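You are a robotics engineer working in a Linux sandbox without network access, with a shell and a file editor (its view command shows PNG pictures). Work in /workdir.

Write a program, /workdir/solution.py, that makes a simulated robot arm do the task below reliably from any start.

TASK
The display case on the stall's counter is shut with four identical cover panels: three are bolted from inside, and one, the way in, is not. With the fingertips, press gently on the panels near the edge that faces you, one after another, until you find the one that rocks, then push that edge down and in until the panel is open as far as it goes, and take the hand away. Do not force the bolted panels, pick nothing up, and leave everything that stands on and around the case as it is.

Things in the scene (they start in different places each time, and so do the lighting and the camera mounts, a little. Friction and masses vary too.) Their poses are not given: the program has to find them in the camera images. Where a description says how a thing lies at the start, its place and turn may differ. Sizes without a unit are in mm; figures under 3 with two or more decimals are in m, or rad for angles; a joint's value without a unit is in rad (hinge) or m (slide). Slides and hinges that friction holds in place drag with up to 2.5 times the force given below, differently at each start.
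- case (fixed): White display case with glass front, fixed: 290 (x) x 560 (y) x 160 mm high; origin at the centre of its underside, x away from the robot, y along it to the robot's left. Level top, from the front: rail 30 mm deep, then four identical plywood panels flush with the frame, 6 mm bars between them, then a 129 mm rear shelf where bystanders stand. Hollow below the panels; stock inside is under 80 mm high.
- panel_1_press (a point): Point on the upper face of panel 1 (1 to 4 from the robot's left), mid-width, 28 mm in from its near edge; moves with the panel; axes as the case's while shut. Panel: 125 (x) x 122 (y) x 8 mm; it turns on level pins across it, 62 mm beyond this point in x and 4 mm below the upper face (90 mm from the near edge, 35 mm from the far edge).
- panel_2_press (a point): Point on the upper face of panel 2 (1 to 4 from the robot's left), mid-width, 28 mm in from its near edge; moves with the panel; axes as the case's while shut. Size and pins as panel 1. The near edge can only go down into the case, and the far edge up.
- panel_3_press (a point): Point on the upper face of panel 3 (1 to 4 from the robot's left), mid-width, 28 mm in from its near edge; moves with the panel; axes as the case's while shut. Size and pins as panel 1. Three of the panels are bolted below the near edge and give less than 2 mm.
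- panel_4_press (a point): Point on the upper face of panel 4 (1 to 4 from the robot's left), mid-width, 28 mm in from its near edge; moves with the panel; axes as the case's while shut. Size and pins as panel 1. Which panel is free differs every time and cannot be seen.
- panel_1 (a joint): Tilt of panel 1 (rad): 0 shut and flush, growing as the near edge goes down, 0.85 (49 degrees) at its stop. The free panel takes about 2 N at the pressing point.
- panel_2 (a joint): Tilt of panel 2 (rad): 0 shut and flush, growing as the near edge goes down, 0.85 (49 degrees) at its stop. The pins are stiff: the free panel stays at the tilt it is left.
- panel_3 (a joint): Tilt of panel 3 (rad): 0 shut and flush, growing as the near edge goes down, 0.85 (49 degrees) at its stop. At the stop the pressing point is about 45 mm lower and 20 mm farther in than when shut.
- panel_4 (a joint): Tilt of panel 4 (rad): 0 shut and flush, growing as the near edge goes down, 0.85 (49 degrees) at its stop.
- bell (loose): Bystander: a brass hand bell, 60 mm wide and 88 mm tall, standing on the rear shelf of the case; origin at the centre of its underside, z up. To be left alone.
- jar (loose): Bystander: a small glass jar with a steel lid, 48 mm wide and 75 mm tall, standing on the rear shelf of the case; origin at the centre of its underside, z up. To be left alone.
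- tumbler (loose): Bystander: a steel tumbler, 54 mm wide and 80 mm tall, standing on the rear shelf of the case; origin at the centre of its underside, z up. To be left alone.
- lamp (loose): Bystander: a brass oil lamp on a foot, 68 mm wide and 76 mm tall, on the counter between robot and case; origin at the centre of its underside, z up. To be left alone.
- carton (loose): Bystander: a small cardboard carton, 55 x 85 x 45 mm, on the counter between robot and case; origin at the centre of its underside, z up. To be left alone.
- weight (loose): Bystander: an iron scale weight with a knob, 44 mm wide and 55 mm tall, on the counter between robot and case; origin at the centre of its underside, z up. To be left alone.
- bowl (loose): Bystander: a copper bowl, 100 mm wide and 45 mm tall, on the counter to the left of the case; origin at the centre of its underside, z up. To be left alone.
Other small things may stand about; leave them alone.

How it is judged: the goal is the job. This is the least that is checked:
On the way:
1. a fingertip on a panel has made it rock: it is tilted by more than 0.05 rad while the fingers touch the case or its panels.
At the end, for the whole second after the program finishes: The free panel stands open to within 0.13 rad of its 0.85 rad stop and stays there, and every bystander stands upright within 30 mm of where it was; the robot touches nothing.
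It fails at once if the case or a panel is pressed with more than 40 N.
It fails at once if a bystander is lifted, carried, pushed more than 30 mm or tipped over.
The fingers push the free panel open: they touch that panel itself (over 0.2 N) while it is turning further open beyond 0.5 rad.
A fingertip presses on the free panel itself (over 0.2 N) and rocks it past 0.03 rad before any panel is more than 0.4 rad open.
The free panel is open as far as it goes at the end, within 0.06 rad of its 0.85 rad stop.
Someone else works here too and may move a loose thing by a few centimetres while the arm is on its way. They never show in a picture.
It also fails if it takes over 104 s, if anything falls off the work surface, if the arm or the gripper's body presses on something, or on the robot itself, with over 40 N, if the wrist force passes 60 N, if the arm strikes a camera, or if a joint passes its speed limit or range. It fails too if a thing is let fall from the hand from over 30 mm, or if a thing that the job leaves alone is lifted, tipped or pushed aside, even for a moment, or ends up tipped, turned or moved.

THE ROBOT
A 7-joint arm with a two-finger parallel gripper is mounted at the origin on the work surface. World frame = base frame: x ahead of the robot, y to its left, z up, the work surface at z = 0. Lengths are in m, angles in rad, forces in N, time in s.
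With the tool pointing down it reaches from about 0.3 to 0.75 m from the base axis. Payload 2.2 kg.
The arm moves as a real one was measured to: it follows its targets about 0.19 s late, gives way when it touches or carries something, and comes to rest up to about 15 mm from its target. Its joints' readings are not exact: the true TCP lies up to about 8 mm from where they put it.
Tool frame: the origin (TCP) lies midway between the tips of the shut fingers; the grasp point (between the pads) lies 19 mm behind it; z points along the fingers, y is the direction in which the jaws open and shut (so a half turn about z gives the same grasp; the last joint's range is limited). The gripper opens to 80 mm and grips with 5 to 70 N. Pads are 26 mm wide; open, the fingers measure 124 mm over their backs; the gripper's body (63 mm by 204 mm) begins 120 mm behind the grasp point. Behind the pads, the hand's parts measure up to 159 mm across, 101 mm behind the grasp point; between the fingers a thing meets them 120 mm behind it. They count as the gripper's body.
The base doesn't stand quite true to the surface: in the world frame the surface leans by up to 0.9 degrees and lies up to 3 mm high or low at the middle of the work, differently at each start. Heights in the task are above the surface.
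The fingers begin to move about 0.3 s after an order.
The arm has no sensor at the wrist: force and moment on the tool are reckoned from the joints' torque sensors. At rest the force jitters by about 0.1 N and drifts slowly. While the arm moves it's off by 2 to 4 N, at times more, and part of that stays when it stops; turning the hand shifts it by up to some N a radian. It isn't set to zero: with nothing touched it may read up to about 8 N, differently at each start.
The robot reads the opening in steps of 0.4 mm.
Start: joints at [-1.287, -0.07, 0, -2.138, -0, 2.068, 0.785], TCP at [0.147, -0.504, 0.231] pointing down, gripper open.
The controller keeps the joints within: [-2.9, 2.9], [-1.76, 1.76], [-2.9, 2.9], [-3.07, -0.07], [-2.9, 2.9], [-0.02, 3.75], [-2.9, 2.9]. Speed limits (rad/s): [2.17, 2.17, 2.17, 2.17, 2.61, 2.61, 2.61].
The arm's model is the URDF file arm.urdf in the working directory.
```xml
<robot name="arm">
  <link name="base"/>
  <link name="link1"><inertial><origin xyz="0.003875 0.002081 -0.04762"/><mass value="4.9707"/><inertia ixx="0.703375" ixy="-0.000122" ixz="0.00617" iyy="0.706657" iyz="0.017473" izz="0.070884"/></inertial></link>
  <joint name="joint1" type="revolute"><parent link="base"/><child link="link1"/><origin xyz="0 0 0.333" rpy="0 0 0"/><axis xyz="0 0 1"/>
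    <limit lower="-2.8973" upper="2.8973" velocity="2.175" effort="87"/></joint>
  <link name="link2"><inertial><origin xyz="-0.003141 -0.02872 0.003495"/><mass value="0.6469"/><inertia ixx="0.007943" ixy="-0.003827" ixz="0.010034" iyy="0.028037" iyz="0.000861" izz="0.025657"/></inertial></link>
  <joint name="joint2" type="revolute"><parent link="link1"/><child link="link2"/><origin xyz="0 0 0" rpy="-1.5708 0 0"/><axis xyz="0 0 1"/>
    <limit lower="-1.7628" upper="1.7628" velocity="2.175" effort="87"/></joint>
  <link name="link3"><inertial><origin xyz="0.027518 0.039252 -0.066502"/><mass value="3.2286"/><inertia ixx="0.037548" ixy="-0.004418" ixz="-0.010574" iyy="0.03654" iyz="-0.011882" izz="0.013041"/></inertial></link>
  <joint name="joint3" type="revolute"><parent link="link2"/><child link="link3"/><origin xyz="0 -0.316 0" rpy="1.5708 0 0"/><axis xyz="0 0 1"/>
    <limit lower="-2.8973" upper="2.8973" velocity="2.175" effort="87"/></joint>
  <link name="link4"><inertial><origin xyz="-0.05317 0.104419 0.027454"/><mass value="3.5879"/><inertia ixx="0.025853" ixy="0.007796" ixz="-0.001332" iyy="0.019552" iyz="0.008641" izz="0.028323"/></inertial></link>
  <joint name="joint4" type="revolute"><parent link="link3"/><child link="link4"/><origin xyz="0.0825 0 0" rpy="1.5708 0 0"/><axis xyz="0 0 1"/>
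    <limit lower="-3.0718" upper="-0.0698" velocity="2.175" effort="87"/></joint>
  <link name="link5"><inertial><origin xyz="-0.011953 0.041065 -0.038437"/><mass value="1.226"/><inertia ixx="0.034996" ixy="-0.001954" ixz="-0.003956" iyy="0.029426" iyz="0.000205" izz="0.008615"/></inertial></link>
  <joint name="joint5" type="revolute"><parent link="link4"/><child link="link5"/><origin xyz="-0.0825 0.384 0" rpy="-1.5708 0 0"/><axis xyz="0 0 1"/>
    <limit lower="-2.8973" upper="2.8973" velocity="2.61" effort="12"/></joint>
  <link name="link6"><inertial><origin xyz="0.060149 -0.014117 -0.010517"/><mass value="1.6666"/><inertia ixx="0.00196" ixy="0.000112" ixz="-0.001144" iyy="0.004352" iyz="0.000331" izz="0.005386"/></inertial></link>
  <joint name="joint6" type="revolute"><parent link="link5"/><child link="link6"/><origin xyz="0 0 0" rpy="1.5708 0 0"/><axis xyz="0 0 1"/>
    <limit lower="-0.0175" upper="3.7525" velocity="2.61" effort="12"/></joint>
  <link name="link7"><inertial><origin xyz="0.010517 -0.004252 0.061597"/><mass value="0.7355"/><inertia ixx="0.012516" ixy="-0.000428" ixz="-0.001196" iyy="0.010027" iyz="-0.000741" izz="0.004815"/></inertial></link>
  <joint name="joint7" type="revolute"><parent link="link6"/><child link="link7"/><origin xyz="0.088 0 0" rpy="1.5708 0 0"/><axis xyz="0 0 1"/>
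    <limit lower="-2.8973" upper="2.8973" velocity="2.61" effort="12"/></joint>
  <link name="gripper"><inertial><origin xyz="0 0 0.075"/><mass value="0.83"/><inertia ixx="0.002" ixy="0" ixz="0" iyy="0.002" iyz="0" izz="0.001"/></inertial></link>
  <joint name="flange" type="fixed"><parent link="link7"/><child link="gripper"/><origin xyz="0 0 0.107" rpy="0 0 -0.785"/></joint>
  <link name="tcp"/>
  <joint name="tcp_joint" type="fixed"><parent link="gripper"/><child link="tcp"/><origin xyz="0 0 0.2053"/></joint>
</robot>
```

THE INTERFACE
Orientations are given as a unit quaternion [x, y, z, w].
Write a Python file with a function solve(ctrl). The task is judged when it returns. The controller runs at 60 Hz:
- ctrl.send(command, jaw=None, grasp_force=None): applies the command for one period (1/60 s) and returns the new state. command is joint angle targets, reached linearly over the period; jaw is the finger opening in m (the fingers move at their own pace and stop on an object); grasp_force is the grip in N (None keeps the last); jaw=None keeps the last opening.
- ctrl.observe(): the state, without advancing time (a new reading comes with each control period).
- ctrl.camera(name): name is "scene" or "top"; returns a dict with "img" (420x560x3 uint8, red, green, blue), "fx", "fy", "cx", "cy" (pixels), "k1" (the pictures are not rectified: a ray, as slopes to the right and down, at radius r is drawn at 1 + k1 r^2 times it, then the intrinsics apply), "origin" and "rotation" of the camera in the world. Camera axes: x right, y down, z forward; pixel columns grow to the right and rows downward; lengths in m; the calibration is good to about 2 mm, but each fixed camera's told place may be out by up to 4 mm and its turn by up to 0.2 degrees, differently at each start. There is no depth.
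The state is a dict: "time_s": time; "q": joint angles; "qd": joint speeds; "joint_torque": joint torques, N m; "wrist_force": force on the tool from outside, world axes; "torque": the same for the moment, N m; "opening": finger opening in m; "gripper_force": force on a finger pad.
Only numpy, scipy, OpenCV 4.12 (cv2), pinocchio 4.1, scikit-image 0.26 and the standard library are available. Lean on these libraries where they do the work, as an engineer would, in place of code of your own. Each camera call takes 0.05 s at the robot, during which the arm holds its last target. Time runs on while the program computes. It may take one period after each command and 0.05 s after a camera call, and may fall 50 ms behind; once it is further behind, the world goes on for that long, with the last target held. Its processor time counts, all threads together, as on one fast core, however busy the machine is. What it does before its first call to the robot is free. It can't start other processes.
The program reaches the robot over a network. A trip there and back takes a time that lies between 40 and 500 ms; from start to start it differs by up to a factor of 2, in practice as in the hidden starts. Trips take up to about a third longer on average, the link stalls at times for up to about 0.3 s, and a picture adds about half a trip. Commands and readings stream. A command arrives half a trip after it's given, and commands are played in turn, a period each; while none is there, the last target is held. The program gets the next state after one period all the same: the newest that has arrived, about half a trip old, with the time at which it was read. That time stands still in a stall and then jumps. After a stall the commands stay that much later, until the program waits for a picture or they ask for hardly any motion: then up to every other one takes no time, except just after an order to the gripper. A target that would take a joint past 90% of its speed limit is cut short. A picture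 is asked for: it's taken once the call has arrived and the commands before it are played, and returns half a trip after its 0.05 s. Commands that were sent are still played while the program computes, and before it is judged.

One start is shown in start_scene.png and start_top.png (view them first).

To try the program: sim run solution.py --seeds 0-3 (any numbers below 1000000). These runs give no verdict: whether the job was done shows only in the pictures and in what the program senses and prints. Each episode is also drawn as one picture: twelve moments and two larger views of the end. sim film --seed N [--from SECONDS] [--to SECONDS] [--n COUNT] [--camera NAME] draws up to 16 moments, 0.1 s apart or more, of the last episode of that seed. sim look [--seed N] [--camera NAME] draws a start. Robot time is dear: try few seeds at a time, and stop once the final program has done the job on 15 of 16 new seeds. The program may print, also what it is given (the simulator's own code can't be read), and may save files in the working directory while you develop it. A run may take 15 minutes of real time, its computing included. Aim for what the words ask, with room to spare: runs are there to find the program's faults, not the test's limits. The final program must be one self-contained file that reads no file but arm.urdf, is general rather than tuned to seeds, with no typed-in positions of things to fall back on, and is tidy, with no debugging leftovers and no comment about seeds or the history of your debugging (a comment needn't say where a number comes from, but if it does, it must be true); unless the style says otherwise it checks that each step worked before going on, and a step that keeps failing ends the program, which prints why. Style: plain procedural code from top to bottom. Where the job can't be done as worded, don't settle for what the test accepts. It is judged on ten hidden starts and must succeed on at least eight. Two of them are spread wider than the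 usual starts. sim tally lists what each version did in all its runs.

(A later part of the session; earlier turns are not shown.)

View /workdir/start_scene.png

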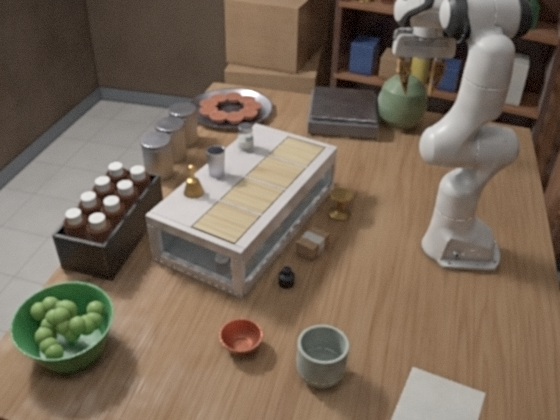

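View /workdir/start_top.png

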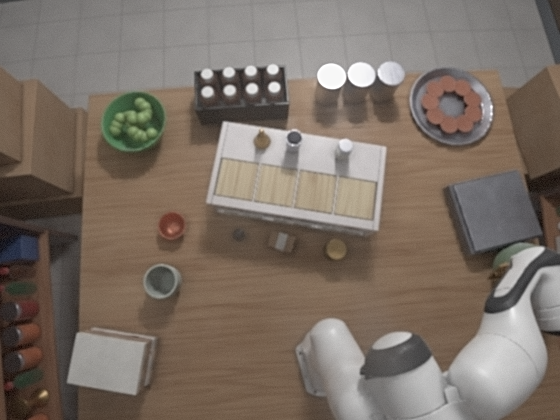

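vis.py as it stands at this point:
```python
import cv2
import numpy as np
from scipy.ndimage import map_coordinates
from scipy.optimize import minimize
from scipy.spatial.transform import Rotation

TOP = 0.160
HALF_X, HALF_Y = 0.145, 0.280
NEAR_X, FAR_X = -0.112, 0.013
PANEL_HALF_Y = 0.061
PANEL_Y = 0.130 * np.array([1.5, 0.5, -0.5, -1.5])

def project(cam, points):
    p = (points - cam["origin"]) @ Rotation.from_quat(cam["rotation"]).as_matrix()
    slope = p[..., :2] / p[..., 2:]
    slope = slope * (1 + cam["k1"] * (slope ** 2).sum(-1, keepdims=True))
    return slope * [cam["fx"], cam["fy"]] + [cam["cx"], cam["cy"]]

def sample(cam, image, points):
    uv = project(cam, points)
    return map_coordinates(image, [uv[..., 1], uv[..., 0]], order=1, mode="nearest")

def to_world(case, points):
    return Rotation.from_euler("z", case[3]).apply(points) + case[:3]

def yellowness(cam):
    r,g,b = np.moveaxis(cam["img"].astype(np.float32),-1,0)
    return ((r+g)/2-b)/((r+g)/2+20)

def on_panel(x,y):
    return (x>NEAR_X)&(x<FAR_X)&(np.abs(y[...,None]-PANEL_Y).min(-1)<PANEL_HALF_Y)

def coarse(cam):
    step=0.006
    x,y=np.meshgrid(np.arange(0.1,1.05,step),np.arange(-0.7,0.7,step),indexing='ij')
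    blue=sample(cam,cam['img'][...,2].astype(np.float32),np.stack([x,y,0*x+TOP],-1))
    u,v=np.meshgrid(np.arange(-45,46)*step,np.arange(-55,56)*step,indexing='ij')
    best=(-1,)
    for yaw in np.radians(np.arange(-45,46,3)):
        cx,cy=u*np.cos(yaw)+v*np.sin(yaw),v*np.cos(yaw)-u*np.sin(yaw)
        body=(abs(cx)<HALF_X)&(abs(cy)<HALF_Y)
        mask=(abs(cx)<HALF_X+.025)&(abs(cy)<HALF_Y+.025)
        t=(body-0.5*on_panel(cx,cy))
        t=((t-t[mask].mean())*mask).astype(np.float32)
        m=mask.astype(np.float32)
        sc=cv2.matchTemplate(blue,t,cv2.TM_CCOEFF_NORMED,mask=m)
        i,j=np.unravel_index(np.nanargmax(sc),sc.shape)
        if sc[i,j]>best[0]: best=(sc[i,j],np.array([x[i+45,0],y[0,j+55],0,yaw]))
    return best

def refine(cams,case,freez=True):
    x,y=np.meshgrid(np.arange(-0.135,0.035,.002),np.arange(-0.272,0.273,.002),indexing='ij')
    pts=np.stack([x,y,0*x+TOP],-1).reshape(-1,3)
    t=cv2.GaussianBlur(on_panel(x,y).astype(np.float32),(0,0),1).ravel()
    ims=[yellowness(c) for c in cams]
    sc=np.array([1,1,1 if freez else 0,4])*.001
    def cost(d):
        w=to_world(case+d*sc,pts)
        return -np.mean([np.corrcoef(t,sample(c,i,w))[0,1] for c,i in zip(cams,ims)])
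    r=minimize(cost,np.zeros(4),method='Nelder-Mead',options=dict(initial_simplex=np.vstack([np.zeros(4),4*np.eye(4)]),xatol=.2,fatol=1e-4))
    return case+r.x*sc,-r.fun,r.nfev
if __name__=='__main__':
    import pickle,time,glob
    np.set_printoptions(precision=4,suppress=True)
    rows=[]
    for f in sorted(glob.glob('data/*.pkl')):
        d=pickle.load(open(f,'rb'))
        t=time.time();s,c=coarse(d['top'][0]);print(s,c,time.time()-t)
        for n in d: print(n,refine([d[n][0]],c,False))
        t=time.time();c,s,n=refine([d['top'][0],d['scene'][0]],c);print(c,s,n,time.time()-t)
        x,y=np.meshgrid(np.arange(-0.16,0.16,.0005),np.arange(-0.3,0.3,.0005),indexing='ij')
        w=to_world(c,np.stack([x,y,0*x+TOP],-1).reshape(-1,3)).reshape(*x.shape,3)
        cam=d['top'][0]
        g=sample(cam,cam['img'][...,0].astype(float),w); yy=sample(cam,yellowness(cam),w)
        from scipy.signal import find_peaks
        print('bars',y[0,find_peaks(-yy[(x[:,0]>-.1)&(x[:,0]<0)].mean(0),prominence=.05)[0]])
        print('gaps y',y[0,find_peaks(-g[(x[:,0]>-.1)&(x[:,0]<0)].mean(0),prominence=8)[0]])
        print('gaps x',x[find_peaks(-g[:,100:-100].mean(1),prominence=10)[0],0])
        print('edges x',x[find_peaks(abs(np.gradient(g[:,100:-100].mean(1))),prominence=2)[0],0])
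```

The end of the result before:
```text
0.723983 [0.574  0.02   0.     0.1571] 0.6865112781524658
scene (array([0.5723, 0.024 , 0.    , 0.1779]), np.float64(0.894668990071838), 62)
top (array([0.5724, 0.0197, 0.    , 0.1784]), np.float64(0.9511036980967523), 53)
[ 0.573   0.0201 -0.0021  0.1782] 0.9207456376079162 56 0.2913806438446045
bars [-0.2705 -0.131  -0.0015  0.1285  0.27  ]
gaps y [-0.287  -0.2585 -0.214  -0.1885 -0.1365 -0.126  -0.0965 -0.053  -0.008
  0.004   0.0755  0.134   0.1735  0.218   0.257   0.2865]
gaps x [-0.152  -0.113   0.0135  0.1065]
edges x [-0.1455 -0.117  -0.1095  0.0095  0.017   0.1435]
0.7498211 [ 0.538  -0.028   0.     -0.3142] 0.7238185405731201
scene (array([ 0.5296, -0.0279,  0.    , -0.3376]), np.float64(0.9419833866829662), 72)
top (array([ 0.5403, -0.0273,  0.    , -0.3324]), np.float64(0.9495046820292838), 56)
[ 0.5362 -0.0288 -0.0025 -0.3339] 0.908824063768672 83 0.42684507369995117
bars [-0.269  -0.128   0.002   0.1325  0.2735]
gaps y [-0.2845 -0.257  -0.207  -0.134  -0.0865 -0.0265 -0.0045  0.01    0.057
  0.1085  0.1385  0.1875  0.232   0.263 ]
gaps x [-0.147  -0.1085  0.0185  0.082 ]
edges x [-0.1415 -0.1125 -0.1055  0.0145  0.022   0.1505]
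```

```bash
cd /workdir; mkdir -p logs; cat vis.py | sed '/^if __name__/,$d' > exp1.py; cat >> exp1.py <<'E'
import pinocchio as pin, pickle, os, time
model=pin.buildModelFromUrdf('arm.urdf'); data=model.createData(); TCP=model.getFrameId('tcp')
DT=1/60
def fk(q):
    pin.framesForwardKinematics(model,data,q); return data.oMf[TCP].copy()
def ik(q,p,R):
    q=q.copy()
    for _ in range(3):
        J=pin.computeFrameJacobian(model,data,q,TCP,pin.LOCAL_WORLD_ALIGNED)
        M=fk(q); e=np.r_[p-M.translation,pin.log3(R@M.rotation.T)]
        J=np.vstack([J,np.eye(7)[2]]); e=np.r_[e,-q[2]]
        q+=np.linalg.solve(J.T@J+1e-5*np.eye(7),J.T@e)
    return q
def down(yaw): return Rotation.from_euler('z',yaw).as_matrix()@np.diag([1,-1,-1.])
def solve(ctrl):
    cams=[ctrl.camera(n) for n in ('top','scene')]
    _,c=coarse(cams[0]); case=np.mean([refine([k],c,False)[0] for k in cams],0)
    print(case)
    s=ctrl.observe(); A=dict(q=s['q'].copy(),p=fk(s['q']).translation,s=s); log=[]; pics=[]
    R=down(case[3]); Rc=Rotation.from_euler('z',case[3]).as_matrix()
    def loc(s): return Rc.T@(fk(s['q']).translation-case[:3])
    def send(q,tag):
        A['q']=q; s=A['s']=ctrl.send(q,jaw=0.,grasp_force=20)
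        log.append((tag,s['time_s'],Rc.T@(fk(q).translation-case[:3]),loc(s),Rc.T@s['wrist_force'],s['q'],q,s['joint_torque'],s['torque']))
        return s
    def jmove(q1,T):
        q0=A['q'];n=int(T*60)
        for k in range(1,n+1):
            u=k/n; send(q0+(q1-q0)*u**3*(10-15*u+6*u*u),'j')
    def lmove(p1,T,tag):
        p0=A['p'];n=int(T*60)
        for k in range(1,n+1):
            u=k/n; A['p']=p0+(p1-p0)*u*u*(3-2*u); send(ik(A['q'],to_world(case,A['p']),R),tag)
    def full(q,p,R):
        for _ in range(10): q=ik(q,p,R)
        return q
    M=fk(A['q']); jmove(full(A['q'],M.translation+[0,0,.12],M.rotation),1.2)
    p=np.array([-.082,PANEL_Y[3],TOP+.15]); w=to_world(case,p)
    q=A['q'].copy(); q[0]=np.arctan2(w[1],w[0]); jmove(full(q,w,R),2.5); A['p']=p
    for i in (3,2,1,0):
        g=np.array([-.082,PANEL_Y[i],TOP+.03])
        lmove(g,1.5,'mv'); lmove(g,1,'wait')
        e=g-loc(A['s']); print(i,'err',e*1000)
        lmove(g+e,.3,'corr'); lmove(g+e,1,'wait'); print('err',(g-loc(A['s']))*1000)
        F=[]
        for k in range(600):
            A['p']=A['p']+[0,0,-.012*DT]; s=send(ik(A['q'],to_world(case,A['p']),R),f'down{i}')
            F.append(s['wrist_force'][2])
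            if k>70 and np.mean(F[-4:])-np.mean(F[50:70])>9: break
            if loc(s)[2]<TOP-.025: break
        lmove(A['p'],1.5,'hold'); print(i,loc(A['s']),A['p'],A['s']['wrist_force'][2]-np.mean(F[50:70]))
        pics.append([ctrl.camera(n) for n in ('top','scene')])
        lmove(np.r_[A['p'][:2],TOP+.04],1.2,'up')
    pickle.dump((case,log,cams,pics),open(f'logs/e{int(case[0]*1e4)}.pkl','wb'))
E
sim run exp1.py --seeds 0-1
cat > plot.py <<'E'
import pickle,sys,numpy as np,cv2
def plot(series,W=1600,H=220):
    out=[]
    for name,t,ys,lim in series:
        im=np.full((H,W,3),255,np.uint8)
        lo,hi=lim
        X=lambda t_:(t_-t.min())/(t.max()-t.min())*(W-50)+45
        Y=lambda y:H-10-(np.clip(y,lo,hi)-lo)/(hi-lo)*(H-20)
        for v in np.linspace(lo,hi,9):
            cv2.line(im,(45,int(Y(v))),(W,int(Y(v))),(220,220,220));cv2.putText(im,f'{v:.1f}',(0,int(Y(v))+4),0,.4,0)
        for v in np.arange(np.ceil(t.min()),t.max(),2):
            cv2.line(im,(int(X(v)),0),(int(X(v)),H),(220,220,220));cv2.putText(im,f'{v:.0f}',(int(X(v)),H-2),0,.4,0)
        for y,c in zip(ys,[(0,0,255),(0,160,0),(255,0,0),(0,0,0)]):
            cv2.polylines(im,[np.c_[X(t),Y(y)].astype(np.int32)],False,c,1,cv2.LINE_AA)
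        cv2.putText(im,name,(60,20),0,.5,0);out.append(im)
    return np.vstack(out)
if __name__=='__main__':
  ims=[]
  for f in sys.argv[1:]:
    log=pickle.load(open(f,'rb'))[1]
    t,c,p,F=[np.array([l[i] for l in log]) for i in (1,2,3,4)]
    ims.append(plot([('z cmd,act',t,[(c[:,2]-.16)*1e3,(p[:,2]-.16)*1e3],(-80,80)),('x cmd, x act',t,[c[:,0]*1e3,p[:,0]*1e3],(-110,-30)),('F',t,F.T,(-12,20))]))
  cv2.imwrite('p.png',np.vstack(ims))
E
python plot.py logs/e*.pkl
```

View /workdir/p.png

```text
seed 0: ran (58.24 s, 0.66 s of it while the program computed)
  peaks (forces smoothed over 0.04 s; joint_speed as a share of its limit): {'wrist_N': 17.51, 'joint_speed': 0.29}
  printed:
    [ 0.53494275 -0.02753167  0.         -0.33500721]
    3 err [ 3.509363   -0.69258165  0.53439759]
    err [ 2.52145657 -0.59117564  0.41044874]
    3 [-0.0816639  -0.19462252  0.16073789] [-0.07849064 -0.19569258  0.1417344 ] 15.323999327794901
    2 err [3.55808222 1.94306447 1.47671669]
    err [2.92111228 1.44281629 1.46274389]
    2 [-0.08137922 -0.06561197  0.16166622] [-0.07844192 -0.06305694  0.14107672] 16.99958205692964
    1 err [5.49988881 3.85376169 3.22568023]
    err [-2.13367606  0.0554257   0.31695133]
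    1 [-0.07892074  0.0655707   0.16296276] [-0.07650011  0.06885376  0.14562568] 14.747006659798302
    0 err [2.12420577 2.66277027 3.91431047]
    err [-0.35052378  0.7085032  -0.40616665]
    0 [-0.08089293  0.19496837  0.12390893] [-0.07987579  0.19766277  0.11931431] 3.088930481081175
seed 1: ran (58.86 s, 1.54 s of it while the program computed)
  peaks (forces smoothed over 0.04 s; joint_speed as a share of its limit): {'wrist_N': 15.77, 'joint_speed': 0.33}
  printed:
    [0.5723532  0.0219068  0.         0.17824562]
    3 err [ 1.97803293 -2.83649644  0.70916375]
    err [ 2.16596248 -1.72570177  0.60811361]
    3 [-0.07984922 -0.19554337  0.12539609] [-0.08002197 -0.1978365   0.11850916] 3.4318864794143478
    2 err [-0.32522323  0.46832122  3.89335861]
    err [-1.30464574  0.76761013  0.36437874]
    2 [-0.08562281 -0.0642698   0.16081839] [-0.08232522 -0.06453168  0.14109336] 14.776179223320932
    1 err [-1.6561666   0.77956809  4.2789685 ]
    err [-1.99505977  0.8056593   0.22588506]
    1 [-0.08711046  0.06443367  0.160938  ] [-0.08365617  0.06577957  0.14147897] 15.506700825877925
    0 err [6.31387165 2.49797111 2.86344089]
    err [-1.92213451  0.53291797  0.49012411]
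    0 [-0.0788198   0.19485916  0.16116352] [-0.07568613  0.19749797  0.14166344] 14.859093613056258
seed 0 drawn, picture: /workdir/pics/film_4_0.png
seed 1 drawn, picture: /workdir/pics/film_4_1.png
2 run
```

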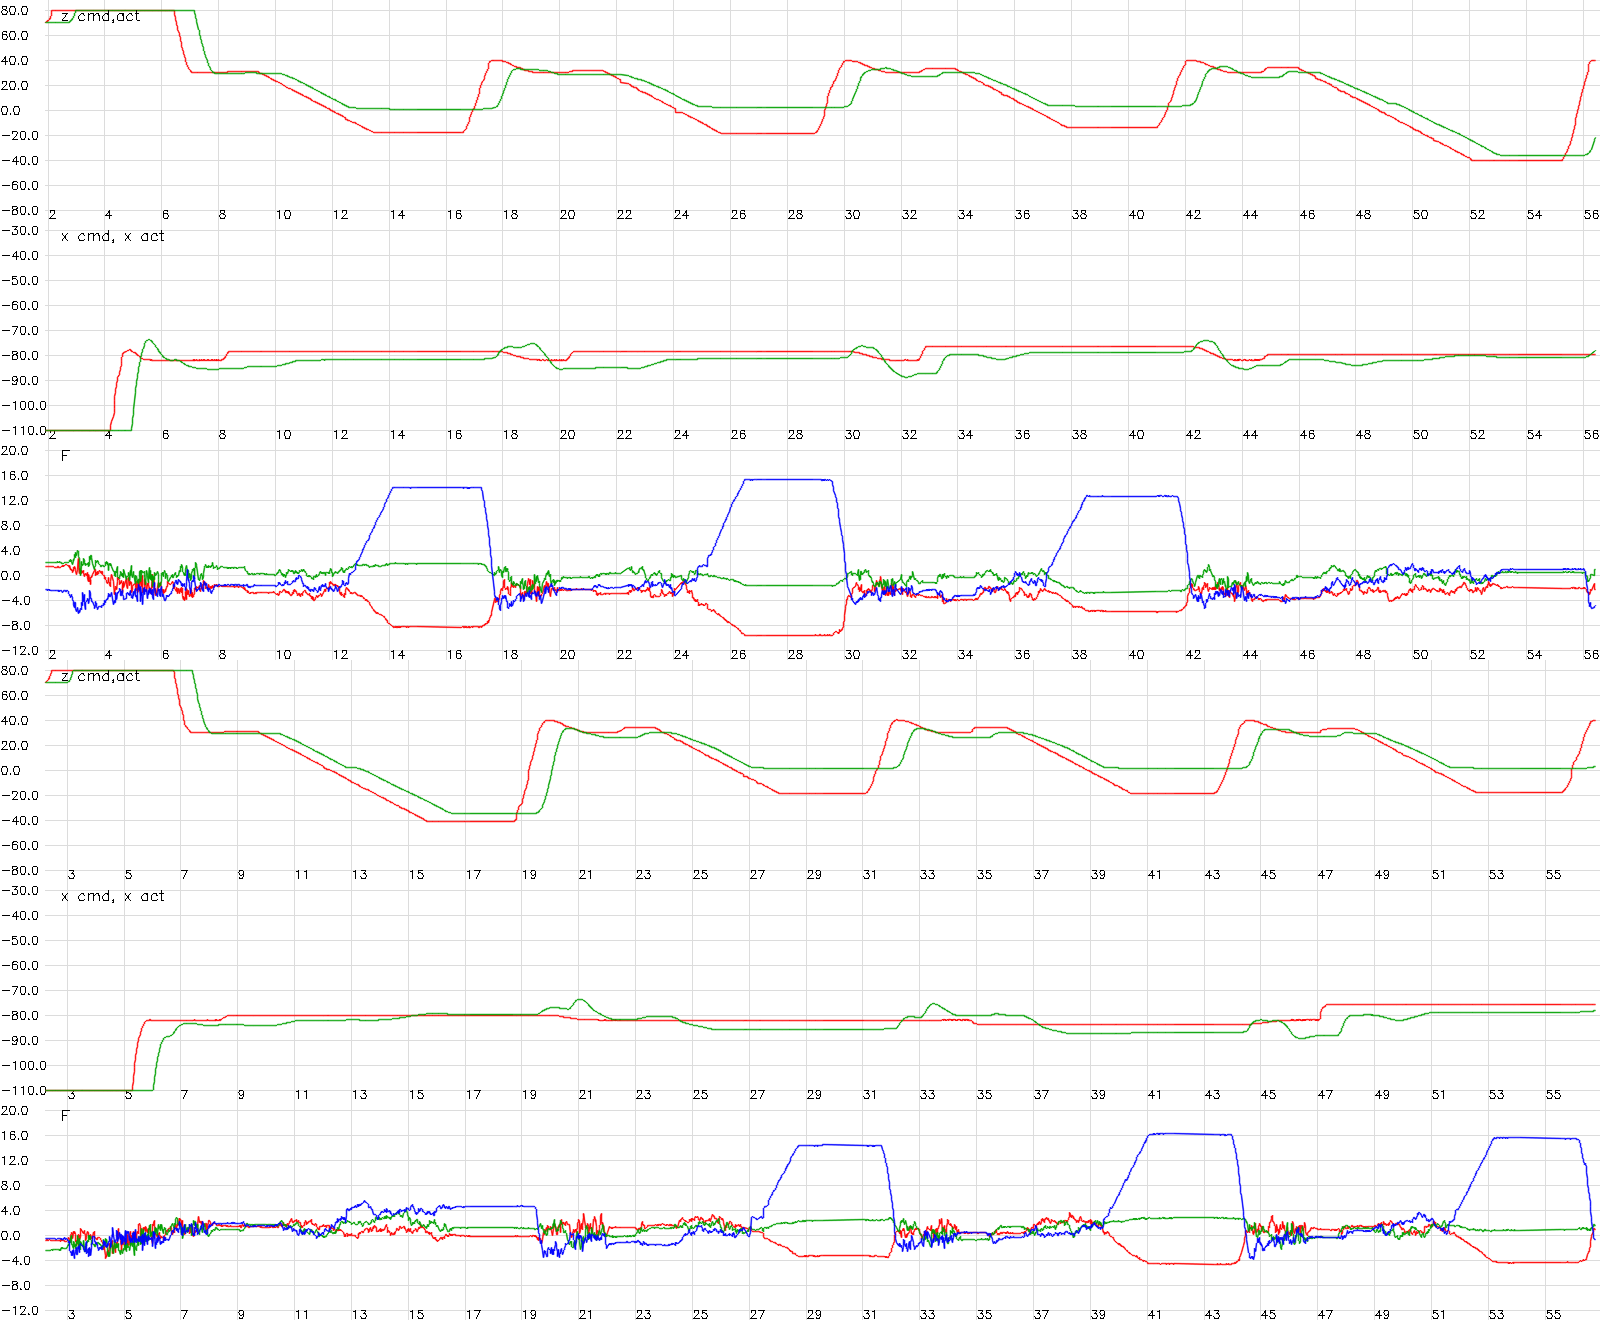

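View /workdir/pics/film_4_1.png

```bash
cd /workdir; cat > crop.py <<'E'
import pickle,glob,cv2,numpy as np
from vis import *
rows=[]
for f in sorted(glob.glob('logs/e*.pkl')):
    case,log,cams,pics=pickle.load(open(f,'rb'))
    for n in (0,1):
        r=[]
        for i,p in zip((3,2,1,0),pics):
            c=p[n]; u,v=project(c,to_world(case,[-.05,PANEL_Y[i],.18]))
            r.append(cv2.resize(cv2.getRectSubPix(c['img'],(130,100),(u,v)),None,fx=3,fy=3,interpolation=cv2.INTER_CUBIC)[...,::-1])
        rows.append(np.hstack(r))
cv2.imwrite('c.png',np.vstack(rows))
E
python crop.py
```

View /workdir/c.png

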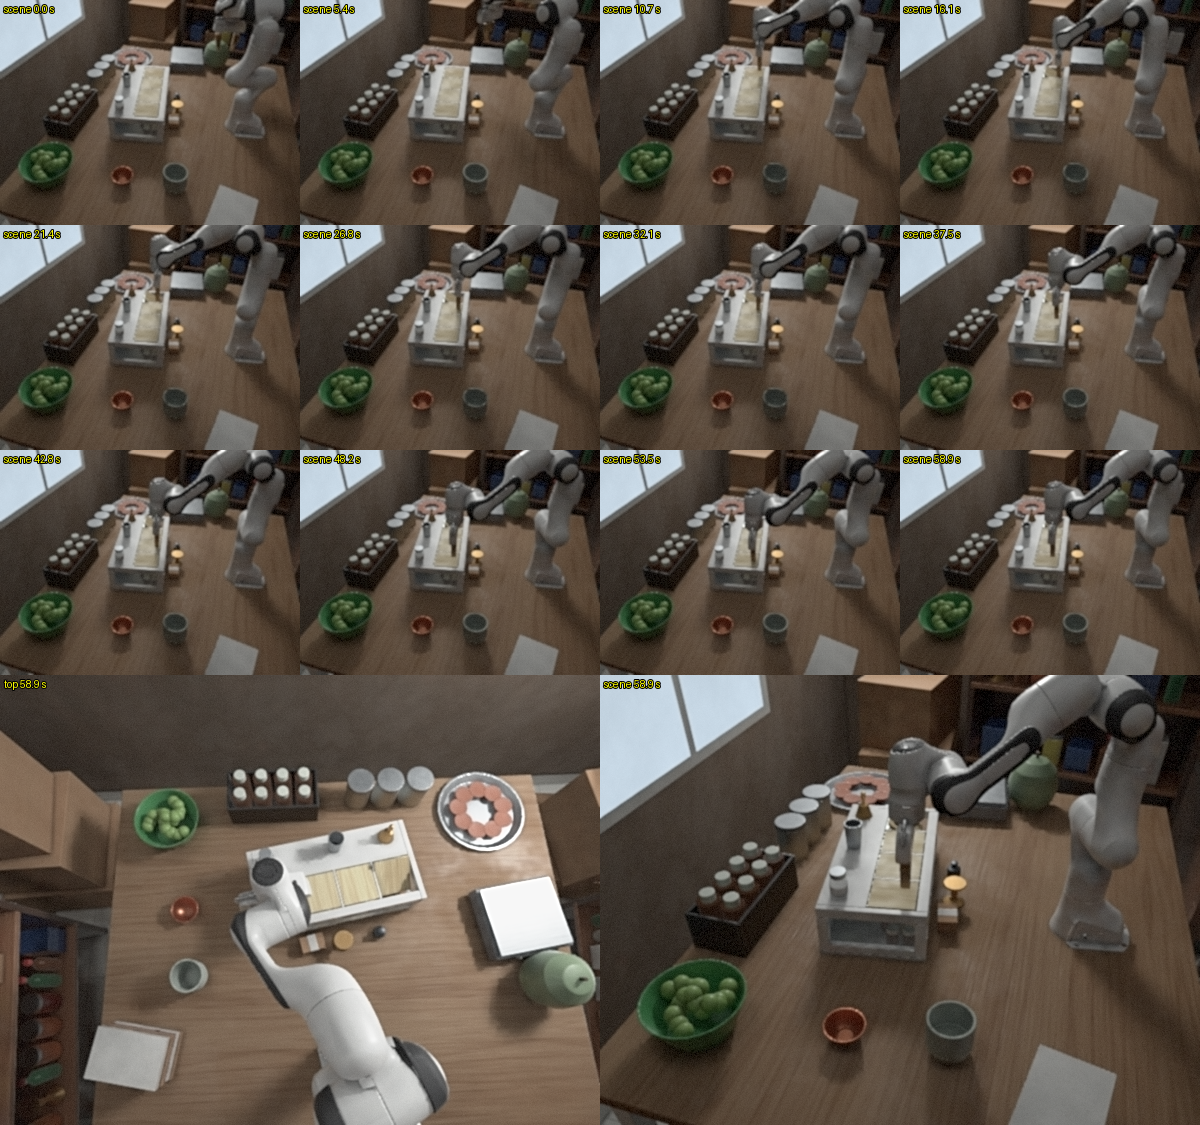

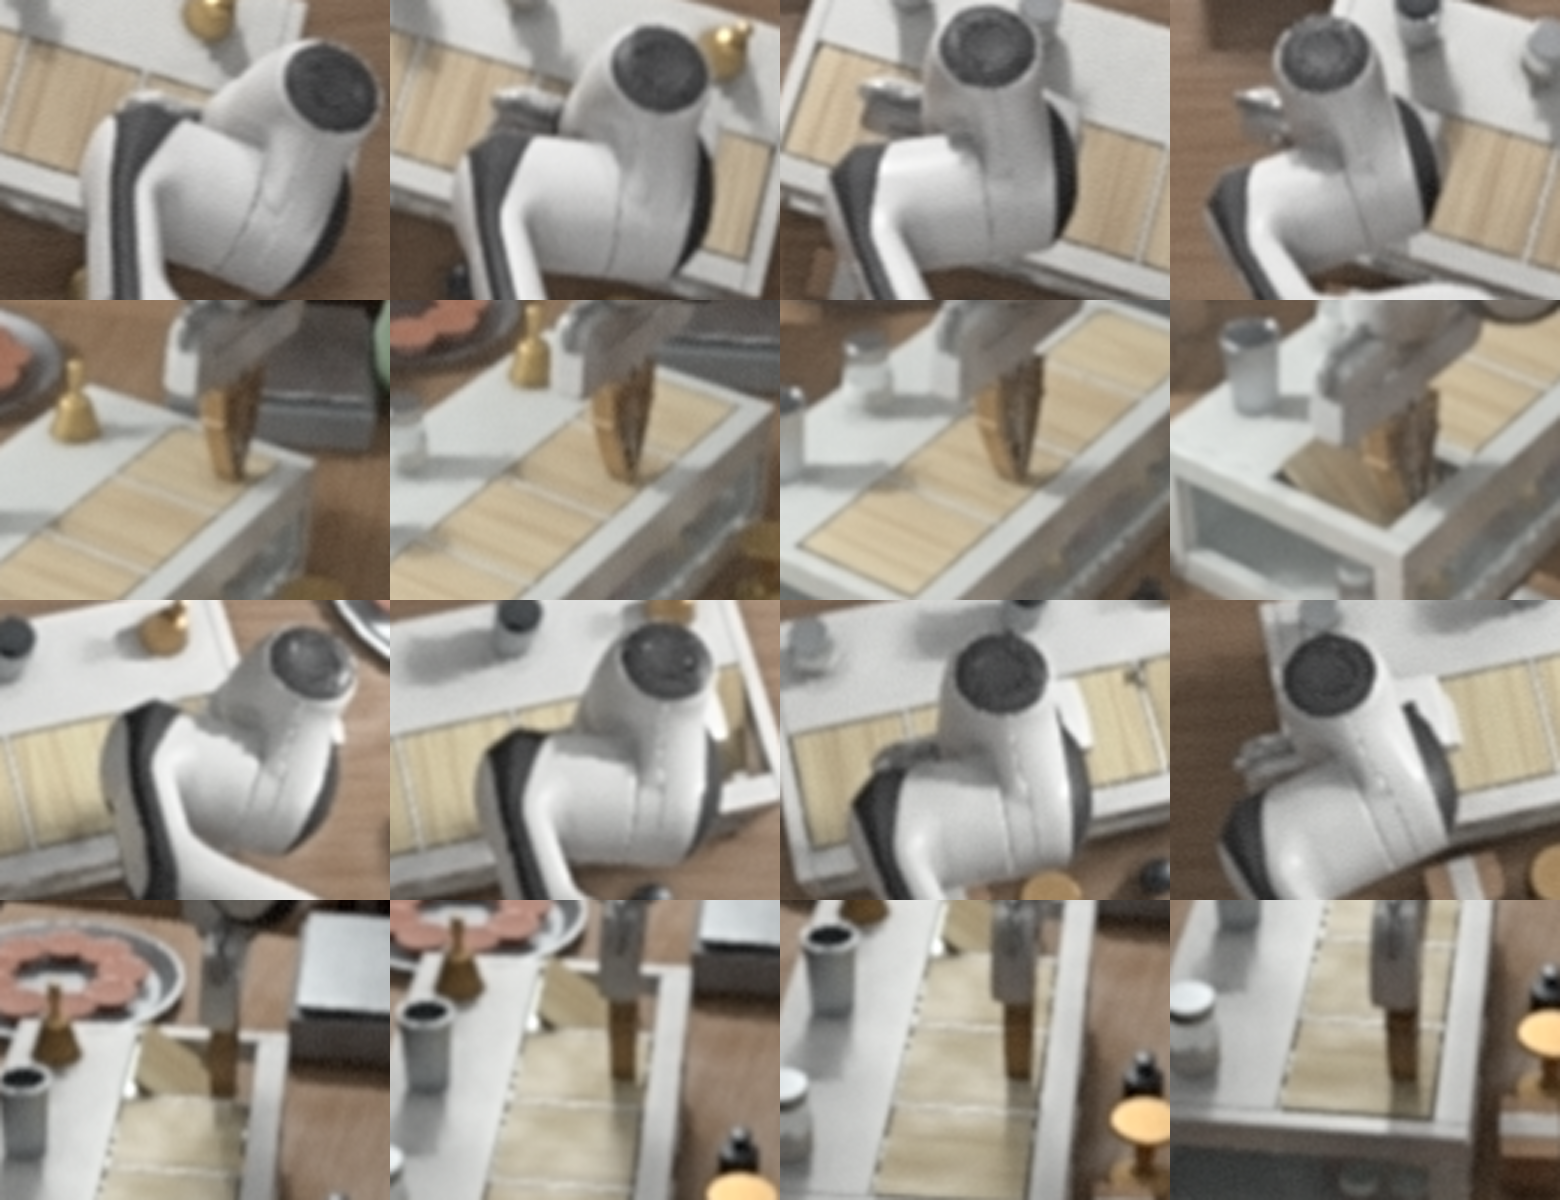

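```bash
cd /workdir; cat > solution.py <<'E'
"""Find the one unbolted cover panel of the display case by touch and push it open.

Positions are in the case's frame unless named "world": origin at the centre of its
underside, x away from the robot, y to the robot's left. A case pose is (x, y, z, yaw).
"""
import cv2
import numpy as np
import pinocchio as pin
from scipy.ndimage import map_coordinates
from scipy.optimize import minimize
from scipy.spatial.transform import Rotation

# The case and its panels (m, rad).
TOP = 0.160
HALF_X, HALF_Y = 0.145, 0.280
NEAR_X, FAR_X = -0.112, 0.013
PANEL_HALF_Y = 0.061
PANEL_Y = 0.130 * np.array([1.5, 0.5, -0.5, -1.5])
PRESS_X = NEAR_X + 0.028
PIN_X, PIN_Z = NEAR_X + 0.090, TOP - 0.004
STOP_TILT = 0.85

# Motion and touch (m, s, N).
DT = 1 / 60
PAD_HALF = 0.013        # a tilted panel meets the fingertips this far beyond the TCP
LEVER = PIN_X - PRESS_X - PAD_HALF
TRAVEL_Z = TOP + 0.150  # fingertips well above the things on the rear shelf
HOVER_Z = TOP + 0.035
TARE_Z = TOP + 0.016    # above this the fingertips are surely in free air
ROCKED_Z = TOP - 0.018  # below this they cannot be on a shut panel
PUSH_SPEED = 0.008
PROBE_FORCES = (8.5, 13.0)
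OPEN_FORCE = 13.0
GUARD_FORCE = 28.0
LAST_PROBE_TIME = 68.0

MODEL = pin.buildModelFromUrdf("arm.urdf")
DATA = MODEL.createData()
TCP = MODEL.getFrameId("tcp")


# ---------------------------------------------------------------- geometry

def case_axes(case):
    return Rotation.from_euler("z", case[3]).as_matrix()


def to_world(case, points):
    return points @ case_axes(case).T + case[:3]


def to_case(case, points):
    return (points - case[:3]) @ case_axes(case)


def push_direction(tilt):
    """Into the upper face of a panel at this tilt: down and in."""
    return np.array([np.sin(tilt), 0.0, -np.cos(tilt)])


def tcp_pose(q):
    pin.framesForwardKinematics(MODEL, DATA, q)
    return DATA.oMf[TCP].copy()


def solve_ik(q, position, rotation, iterations):
    """Joint angles for a world pose, from the guess q; joint 3 is held at zero."""
    for _ in range(iterations):
        jacobian = pin.computeFrameJacobian(MODEL, DATA, q, TCP, pin.LOCAL_WORLD_ALIGNED)
        jacobian = np.vstack([jacobian, np.eye(7)[2]])
        pose = tcp_pose(q)
        error = np.r_[position - pose.translation, pin.log3(rotation @ pose.rotation.T), -q[2]]
        change = np.linalg.solve(jacobian.T @ jacobian + 1e-5 * np.eye(7), jacobian.T @ error)
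        q = q + change / max(1.0, np.abs(change).max() / 0.3)
    outside = np.any(q < MODEL.lowerPositionLimit) or np.any(q > MODEL.upperPositionLimit)
    if outside or np.linalg.norm(tcp_pose(q).translation - position) > 0.002:
        raise RuntimeError(f"the point {position.round(3)} is out of reach")
    return q


def hand_rotation(case):
    """Fingers down, jaws along the row of panels."""
    return case_axes(case) @ np.diag([1.0, -1.0, -1.0])


# ---------------------------------------------------------------- vision

def sample(cam, image, world_points):
    """Values of a one-channel image where the camera draws these points."""
    p = (world_points - cam["origin"]) @ Rotation.from_quat(cam["rotation"]).as_matrix()
    slope = p[..., :2] / p[..., 2:]
    slope = slope * (1 + cam["k1"] * (slope ** 2).sum(-1, keepdims=True))
    rows = slope[..., 1] * cam["fy"] + cam["cy"]
    columns = slope[..., 0] * cam["fx"] + cam["cx"]
    return map_coordinates(image, [rows, columns], order=1, mode="nearest")


def yellowness(cam):
    """High on plywood and low on the white frame, in light or in shade."""
    red, green, blue = np.moveaxis(cam["img"].astype(np.float32), -1, 0)
    warm = (red + green) / 2
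    return (warm - blue) / (warm + 20)


def top_grid(xs, ys):
    x, y = np.meshgrid(xs, ys, indexing="ij")
    return np.stack([x, y, np.full_like(x, TOP)], -1)


def on_panels(points):
    across = np.abs(points[..., 1, None] - PANEL_Y).min(-1)
    return (points[..., 0] > NEAR_X) & (points[..., 0] < FAR_X) & (across < PANEL_HALF_Y)


def search_case(cam):
    """Rough case pose: match a drawing of its top against the rectified picture."""
    cell, half_rows, half_columns = 0.008, 38, 42
    world = top_grid(np.arange(0.0, 1.15, cell), np.arange(-0.75, 0.75, cell))
    blue = sample(cam, cam["img"][..., 2].astype(np.float32), world)
    patch = top_grid(cell * np.arange(-half_rows, half_rows + 1),
                     cell * np.arange(-half_columns, half_columns + 1))
    best_score, best_case = -np.inf, None
    for yaw in np.radians(np.arange(-48, 49, 3)):
        points = to_case(np.array([0, 0, 0, yaw]), patch)
        outside = (np.abs(points[..., :2]) - [HALF_X, HALF_Y]).max(-1)
        drawing = ((outside < 0) - 0.5 * on_panels(points)).astype(np.float32)
        mask = (outside < 0.025).astype(np.float32)
        scores = cv2.matchTemplate(blue, drawing, cv2.TM_CCOEFF_NORMED, mask=mask)
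        scores = np.nan_to_num(scores, nan=-1, posinf=-1)
        row, column = np.unravel_index(scores.argmax(), scores.shape)
        if scores[row, column] > best_score:
            best_score = scores[row, column]
            best_case = np.r_[world[row + half_rows, column + half_columns, :2], 0, yaw]
    return best_case


def fit_case(cam, rough):
    """Case pose that best lays the four panels on one picture, and the correlation."""
    points = top_grid(np.arange(-0.135, 0.035, 0.002), np.arange(-0.272, 0.273, 0.002))
    drawing = cv2.GaussianBlur(on_panels(points).astype(np.float32), (0, 0), 1).ravel()
    image = yellowness(cam)

    def moved(d):
        return rough + np.array([d[0], d[1], 0, 4 * d[2]]) / 1000

    def mismatch(d):
        seen = sample(cam, image, to_world(moved(d), points))
        return -np.corrcoef(drawing, seen.ravel())[0, 1]

    simplex = np.vstack([np.zeros(3), 5 * np.eye(3)])
    fit = minimize(mismatch, simplex[0], method="Nelder-Mead",
                   options={"initial_simplex": simplex, "xatol": 0.2, "fatol": 1e-4})
    return moved(fit.x), -fit.fun


def locate_case(ctrl):
    """The case's pose as each camera sees it; only convincing fits are kept."""
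    for _ in range(3):
        cams = {name: ctrl.camera(name) for name in ("top", "scene")}
        rough = search_case(cams["top"])
        fits = {name: fit_case(cam, rough) for name, cam in cams.items()}
        views = {name: case for name, (case, match) in fits.items() if match > 0.7}
        if views and np.ptp(list(views.values()), axis=0).max() < 0.035:
            return views
    raise RuntimeError("the case's four panels were not found in the pictures")


# ---------------------------------------------------------------- motion

def send(ctrl, arm, q):
    """One control period, with the fingers shut."""
    arm["q"] = q
    arm["state"] = ctrl.send(q, jaw=0.0, grasp_force=20.0)
    force = np.linalg.norm(arm["state"]["wrist_force"] - arm["rest_force"])
    if force > arm["guard"]:
        raise RuntimeError(f"the hand met an unexpected force of {force:.0f} N")


def aim(ctrl, arm, case, target):
    send(ctrl, arm, solve_ik(arm["q"], to_world(case, target), hand_rotation(case), 2))


def aimed_point(arm, case):
    return to_case(case, tcp_pose(arm["q"]).translation)


def fingertips(arm, case):
    return to_case(case, tcp_pose(arm["state"]["q"]).translation)


def smooth_path(start, goal, seconds):
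    u = np.linspace(0, 1, round(seconds / DT) + 1)[1:, None]
    return start + (goal - start) * u ** 3 * (10 - 15 * u + 6 * u ** 2)


def move_joints(ctrl, arm, goal):
    for q in smooth_path(arm["q"], goal, 0.8 + 1.2 * np.abs(goal - arm["q"]).max()):
        send(ctrl, arm, q)


def move_straight(ctrl, arm, case, goal):
    start = aimed_point(arm, case)
    for target in smooth_path(start, goal, 0.5 + np.linalg.norm(goal - start) / 0.15):
        aim(ctrl, arm, case, target)


def lift(ctrl, arm, case, height):
    move_straight(ctrl, arm, case, np.r_[aimed_point(arm, case)[:2], height])


def wait_until_still(ctrl, arm):
    """Hold the target until the readings have caught up and show the arm at rest."""
    for period in range(round(3.0 / DT)):
        send(ctrl, arm, arm["q"])
        if period * DT > 0.8 and np.abs(arm["state"]["qd"]).max() < 0.015:
            return
    raise RuntimeError("the arm does not come to rest")


def settle_at(ctrl, arm, case, goal):
    """Bring the fingertips to a point in free air, making up for the arm's sag."""
    for tolerance in (0.004, 0.004, 0.006, 0.008):
        move_straight(ctrl, arm, case, goal + arm["sag"])
        wait_until_still(ctrl, arm)
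        error = goal - fingertips(arm, case)
        if np.abs(error).max() < tolerance:
            return
        arm["sag"] = arm["sag"] + 0.7 * error
    raise RuntimeError(f"the hand stays {1000 * np.linalg.norm(error):.0f} mm off its place")


# ---------------------------------------------------------------- touch

def descend_and_tare(ctrl, arm, case):
    """Start down at pushing speed; return the force that this motion alone reads as."""
    target, forces = aimed_point(arm, case), []
    while fingertips(arm, case)[2] > TARE_Z:
        if len(forces) * DT > 8.0:
            raise RuntimeError("the hand does not come down to the panel")
        target[2] -= 1.5 * PUSH_SPEED * DT
        aim(ctrl, arm, case, target)
        forces.append(arm["state"]["wrist_force"])
    return np.median(forces[-45:], axis=0)


def push(ctrl, arm, case, tare, max_force, lowest, follow_tilt):
    """Push slowly, and slower as the force grows; straight down or round the pins.

    Returns True when the fingertips get down to the height `lowest`, and False when
    they stand still under `max_force`.
    """
    target, axes = aimed_point(arm, case), case_axes(case)
    times, points, forces = [], [], []
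    for _ in range(round(20.0 / DT)):
        state, point = arm["state"], fingertips(arm, case)
        if point[2] < lowest:
            return True
        if not times or state["time_s"] > times[-1]:
            tilt = np.arcsin(np.clip((TOP - point[2]) / LEVER, 0, np.sin(STOP_TILT)))
            direction = push_direction(tilt if follow_tilt else 0.0)
            times.append(state["time_s"])
            points.append(point)
            forces.append((tare - state["wrist_force"]) @ axes @ direction)
            force = np.mean(forces[-5:])
            earlier = np.searchsorted(times, times[-1] - 0.6) - 1
            if force < max_force:
                target += direction * PUSH_SPEED * DT * np.clip(1.15 - force / max_force, 0.2, 1)
            elif earlier >= 0 and np.linalg.norm(point - points[earlier]) < 0.0005:
                return False
        aim(ctrl, arm, case, target)
    raise RuntimeError("a push neither went through nor met a stop")


def find_free_panel(ctrl, arm, case):
    """Press the panels in turn; stop on the one that rocks. Returns it and the tare."""
    order = [3, 2, 1, 0]
    for max_force in PROBE_FORCES:
        heights = {}
        for panel in order:
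            if arm["state"]["time_s"] > LAST_PROBE_TIME:
                raise RuntimeError("no panel has rocked, and time is running out")
            settle_at(ctrl, arm, case, np.array([PRESS_X, PANEL_Y[panel], HOVER_Z]))
            tare = descend_and_tare(ctrl, arm, case)
            if push(ctrl, arm, case, tare, max_force, ROCKED_Z, follow_tilt=False):
                print(f"panel {panel + 1} rocks")
                return panel, tare
            heights[panel] = fingertips(arm, case)[2]
            print(f"panel {panel + 1} holds under {max_force:.1f} N")
            lift(ctrl, arm, case, HOVER_Z + arm["sag"][2])
        order.sort(key=heights.get)
    raise RuntimeError("none of the four panels rocks under a gentle press")


def push_open(ctrl, arm, case, tare):
    """Push the rocking panel down and in to its stop, then back off its face and lift."""
    normal = push_direction(STOP_TILT)
    went_through = push(ctrl, arm, case, tare, OPEN_FORCE, TOP - 0.070, follow_tilt=True)
    contact = fingertips(arm, case) + [PAD_HALF, 0, 0]
    short = (np.array([PIN_X, 0, PIN_Z]) - contact) @ normal - (TOP - PIN_Z)
    target = aimed_point(arm, case)
    preload = (target - arm["sag"] - fingertips(arm, case)) @ normal
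    move_straight(ctrl, arm, case, target - (preload + 0.005) * normal)
    lift(ctrl, arm, case, TRAVEL_Z)
    print("short", short, contact)
    return not went_through and abs(short) < 0.015


# ---------------------------------------------------------------- the job

def solve(ctrl):
    state = ctrl.observe()
    arm = {"state": state, "q": np.array(state["q"]), "sag": np.zeros(3),
           "rest_force": np.array(state["wrist_force"]), "guard": GUARD_FORCE}
    start = tcp_pose(arm["q"])
    park = solve_ik(arm["q"], np.r_[start.translation[:2], TRAVEL_Z + 0.04], start.rotation, 20)
    case = None
    try:
        views = locate_case(ctrl)
        case = np.mean(list(views.values()), axis=0)
        print(f"case at x {case[0]:.3f}, y {case[1]:.3f}, turned {case[3]:.2f} rad")

        move_joints(ctrl, arm, park)
        above = to_world(case, np.array([PRESS_X, PANEL_Y[3], TRAVEL_Z]))
        move_joints(ctrl, arm, solve_ik(arm["q"], above, hand_rotation(case), 40))
        if arm["state"]["opening"] > 0.005:
            raise RuntimeError("the fingers did not shut")

        panel, tare = find_free_panel(ctrl, arm, case)
        if not push_open(ctrl, arm, case, tare):
            raise RuntimeError("stop not found")
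        move_joints(ctrl, arm, park)
        wait_until_still(ctrl, arm)
    except RuntimeError as reason:
        print(f"giving up: {reason}")
E
cat > wrap.txt <<'E'

_solve=solve
def solve(ctrl):
    import pickle,types
    log=[];pics=[];info={}
    global locate_case,find_free_panel
    _l,_f=locate_case,find_free_panel
    def locate_case(c):
        info['views']=_l(c); return info['views']
    def find_free_panel(*a):
        r=_f(*a); info['panel']=r[0]; return r
    def snd(q,**k):
        s=ctrl.send(q,**k); log.append((q,s)); return s
    def cam(n):
        c=ctrl.camera(n); pics.append((n,c)); return c
    _solve(types.SimpleNamespace(send=snd,camera=cam,observe=ctrl.observe))
    if len(pics)<4: cam('top');cam('scene')
    case=np.mean(list(info['views'].values()),0)
    L=[(0,s['time_s'],to_case(case,tcp_pose(q).translation),to_case(case,tcp_pose(s['q']).translation),s['wrist_force']@case_axes(case)) for q,s in log]
    name=f'logs/r{int(case[0]*1e5)}.pkl'; print(name,info)
    pickle.dump((case,L,pics,info),open(name,'wb'))
E
cat solution.py wrap.txt > dev.py; sim run dev.py --seeds 2-5; python plot.py $(ls logs/r*.pkl | head -2)
```

View /workdir/p.png

```text
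seed 2: ran (63.42 s, 0.69 s of it while the program computed)
  peaks (forces smoothed over 0.04 s; joint_speed as a share of its limit): {'wrist_N': 12.86, 'joint_speed': 0.52}
  printed:
    case at x 0.630, y 0.036, turned -0.13 rad
    panel 4 holds under 8.5 N
    panel 3 holds under 8.5 N
    panel 2 holds under 8.5 N
    panel 1 rocks
    short -0.006029511236049417 [-0.05808409  0.19431524  0.1118492 ]
    logs/r63025.pkl {'views': {'top': array([ 0.63568093,  0.02895949,  0.        , -0.13086005]), 'scene': array([ 0.62483516,  0.04326143,  0.        , -0.13672137])}, 'panel': 0}
seed 3: ran (53.36 s, 0.68 s of it while the program computed)
  peaks (forces smoothed over 0.04 s; joint_speed as a share of its limit): {'wrist_N': 14.06, 'joint_speed': 0.49}
  printed:
    case at x 0.570, y -0.028, turned -0.16 rad
    panel 4 holds under 8.5 N
    panel 3 holds under 8.5 N
    panel 2 rocks
    short -0.007404419030618327 [-0.0581989   0.06531186  0.10963527]
    logs/r57017.pkl {'views': {'top': array([ 0.56955521, -0.03146454,  0.        , -0.16354601]), 'scene': array([ 0.57079709, -0.02548836,  0.        , -0.16353281])}, 'panel': 1}
seed 4: ran (31.12 s, 0.92 s of it while the program computed)
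  peaks (forces smoothed over 0.04 s; joint_speed as a share of its limit): {'wrist_N': 11.61, 'joint_speed': 0.42}
  printed:
    case at x 0.625, y -0.021, turned 0.15 rad
    panel 4 rocks
    short -0.0015942705164964858 [-0.06117184 -0.19227281  0.11505455]
    logs/r62454.pkl {'views': {'top': array([ 0.62282496, -0.0227237 ,  0.        ,  0.14568329]), 'scene': array([ 0.62626456, -0.01964833,  0.        ,  0.14950541])}, 'panel': 3}
seed 5: ran (41.96 s, 0.47 s of it while the program computed)
  peaks (forces smoothed over 0.04 s; joint_speed as a share of its limit): {'wrist_N': 12.71, 'joint_speed': 0.52}
  printed:
    case at x 0.583, y 0.124, turned 0.17 rad
    panel 4 holds under 8.5 N
    panel 3 rocks
    short -0.006566880493412498 [-0.0608688  -0.06528602  0.10786506]
    logs/r58285.pkl {'views': {'top': array([0.58155419, 0.12200502, 0.        , 0.16174805]), 'scene': array([0.58416398, 0.12573403, 0.        , 0.16907183])}, 'panel': 2}
seed 2 drawn, picture: /workdir/pics/film_8_2.png
seed 3 drawn, picture: /workdir/pics/film_8_3.png
seed 4 drawn, picture: /workdir/pics/film_8_4.png
seed 5 drawn, picture: /workdir/pics/film_8_5.png
4 run
```

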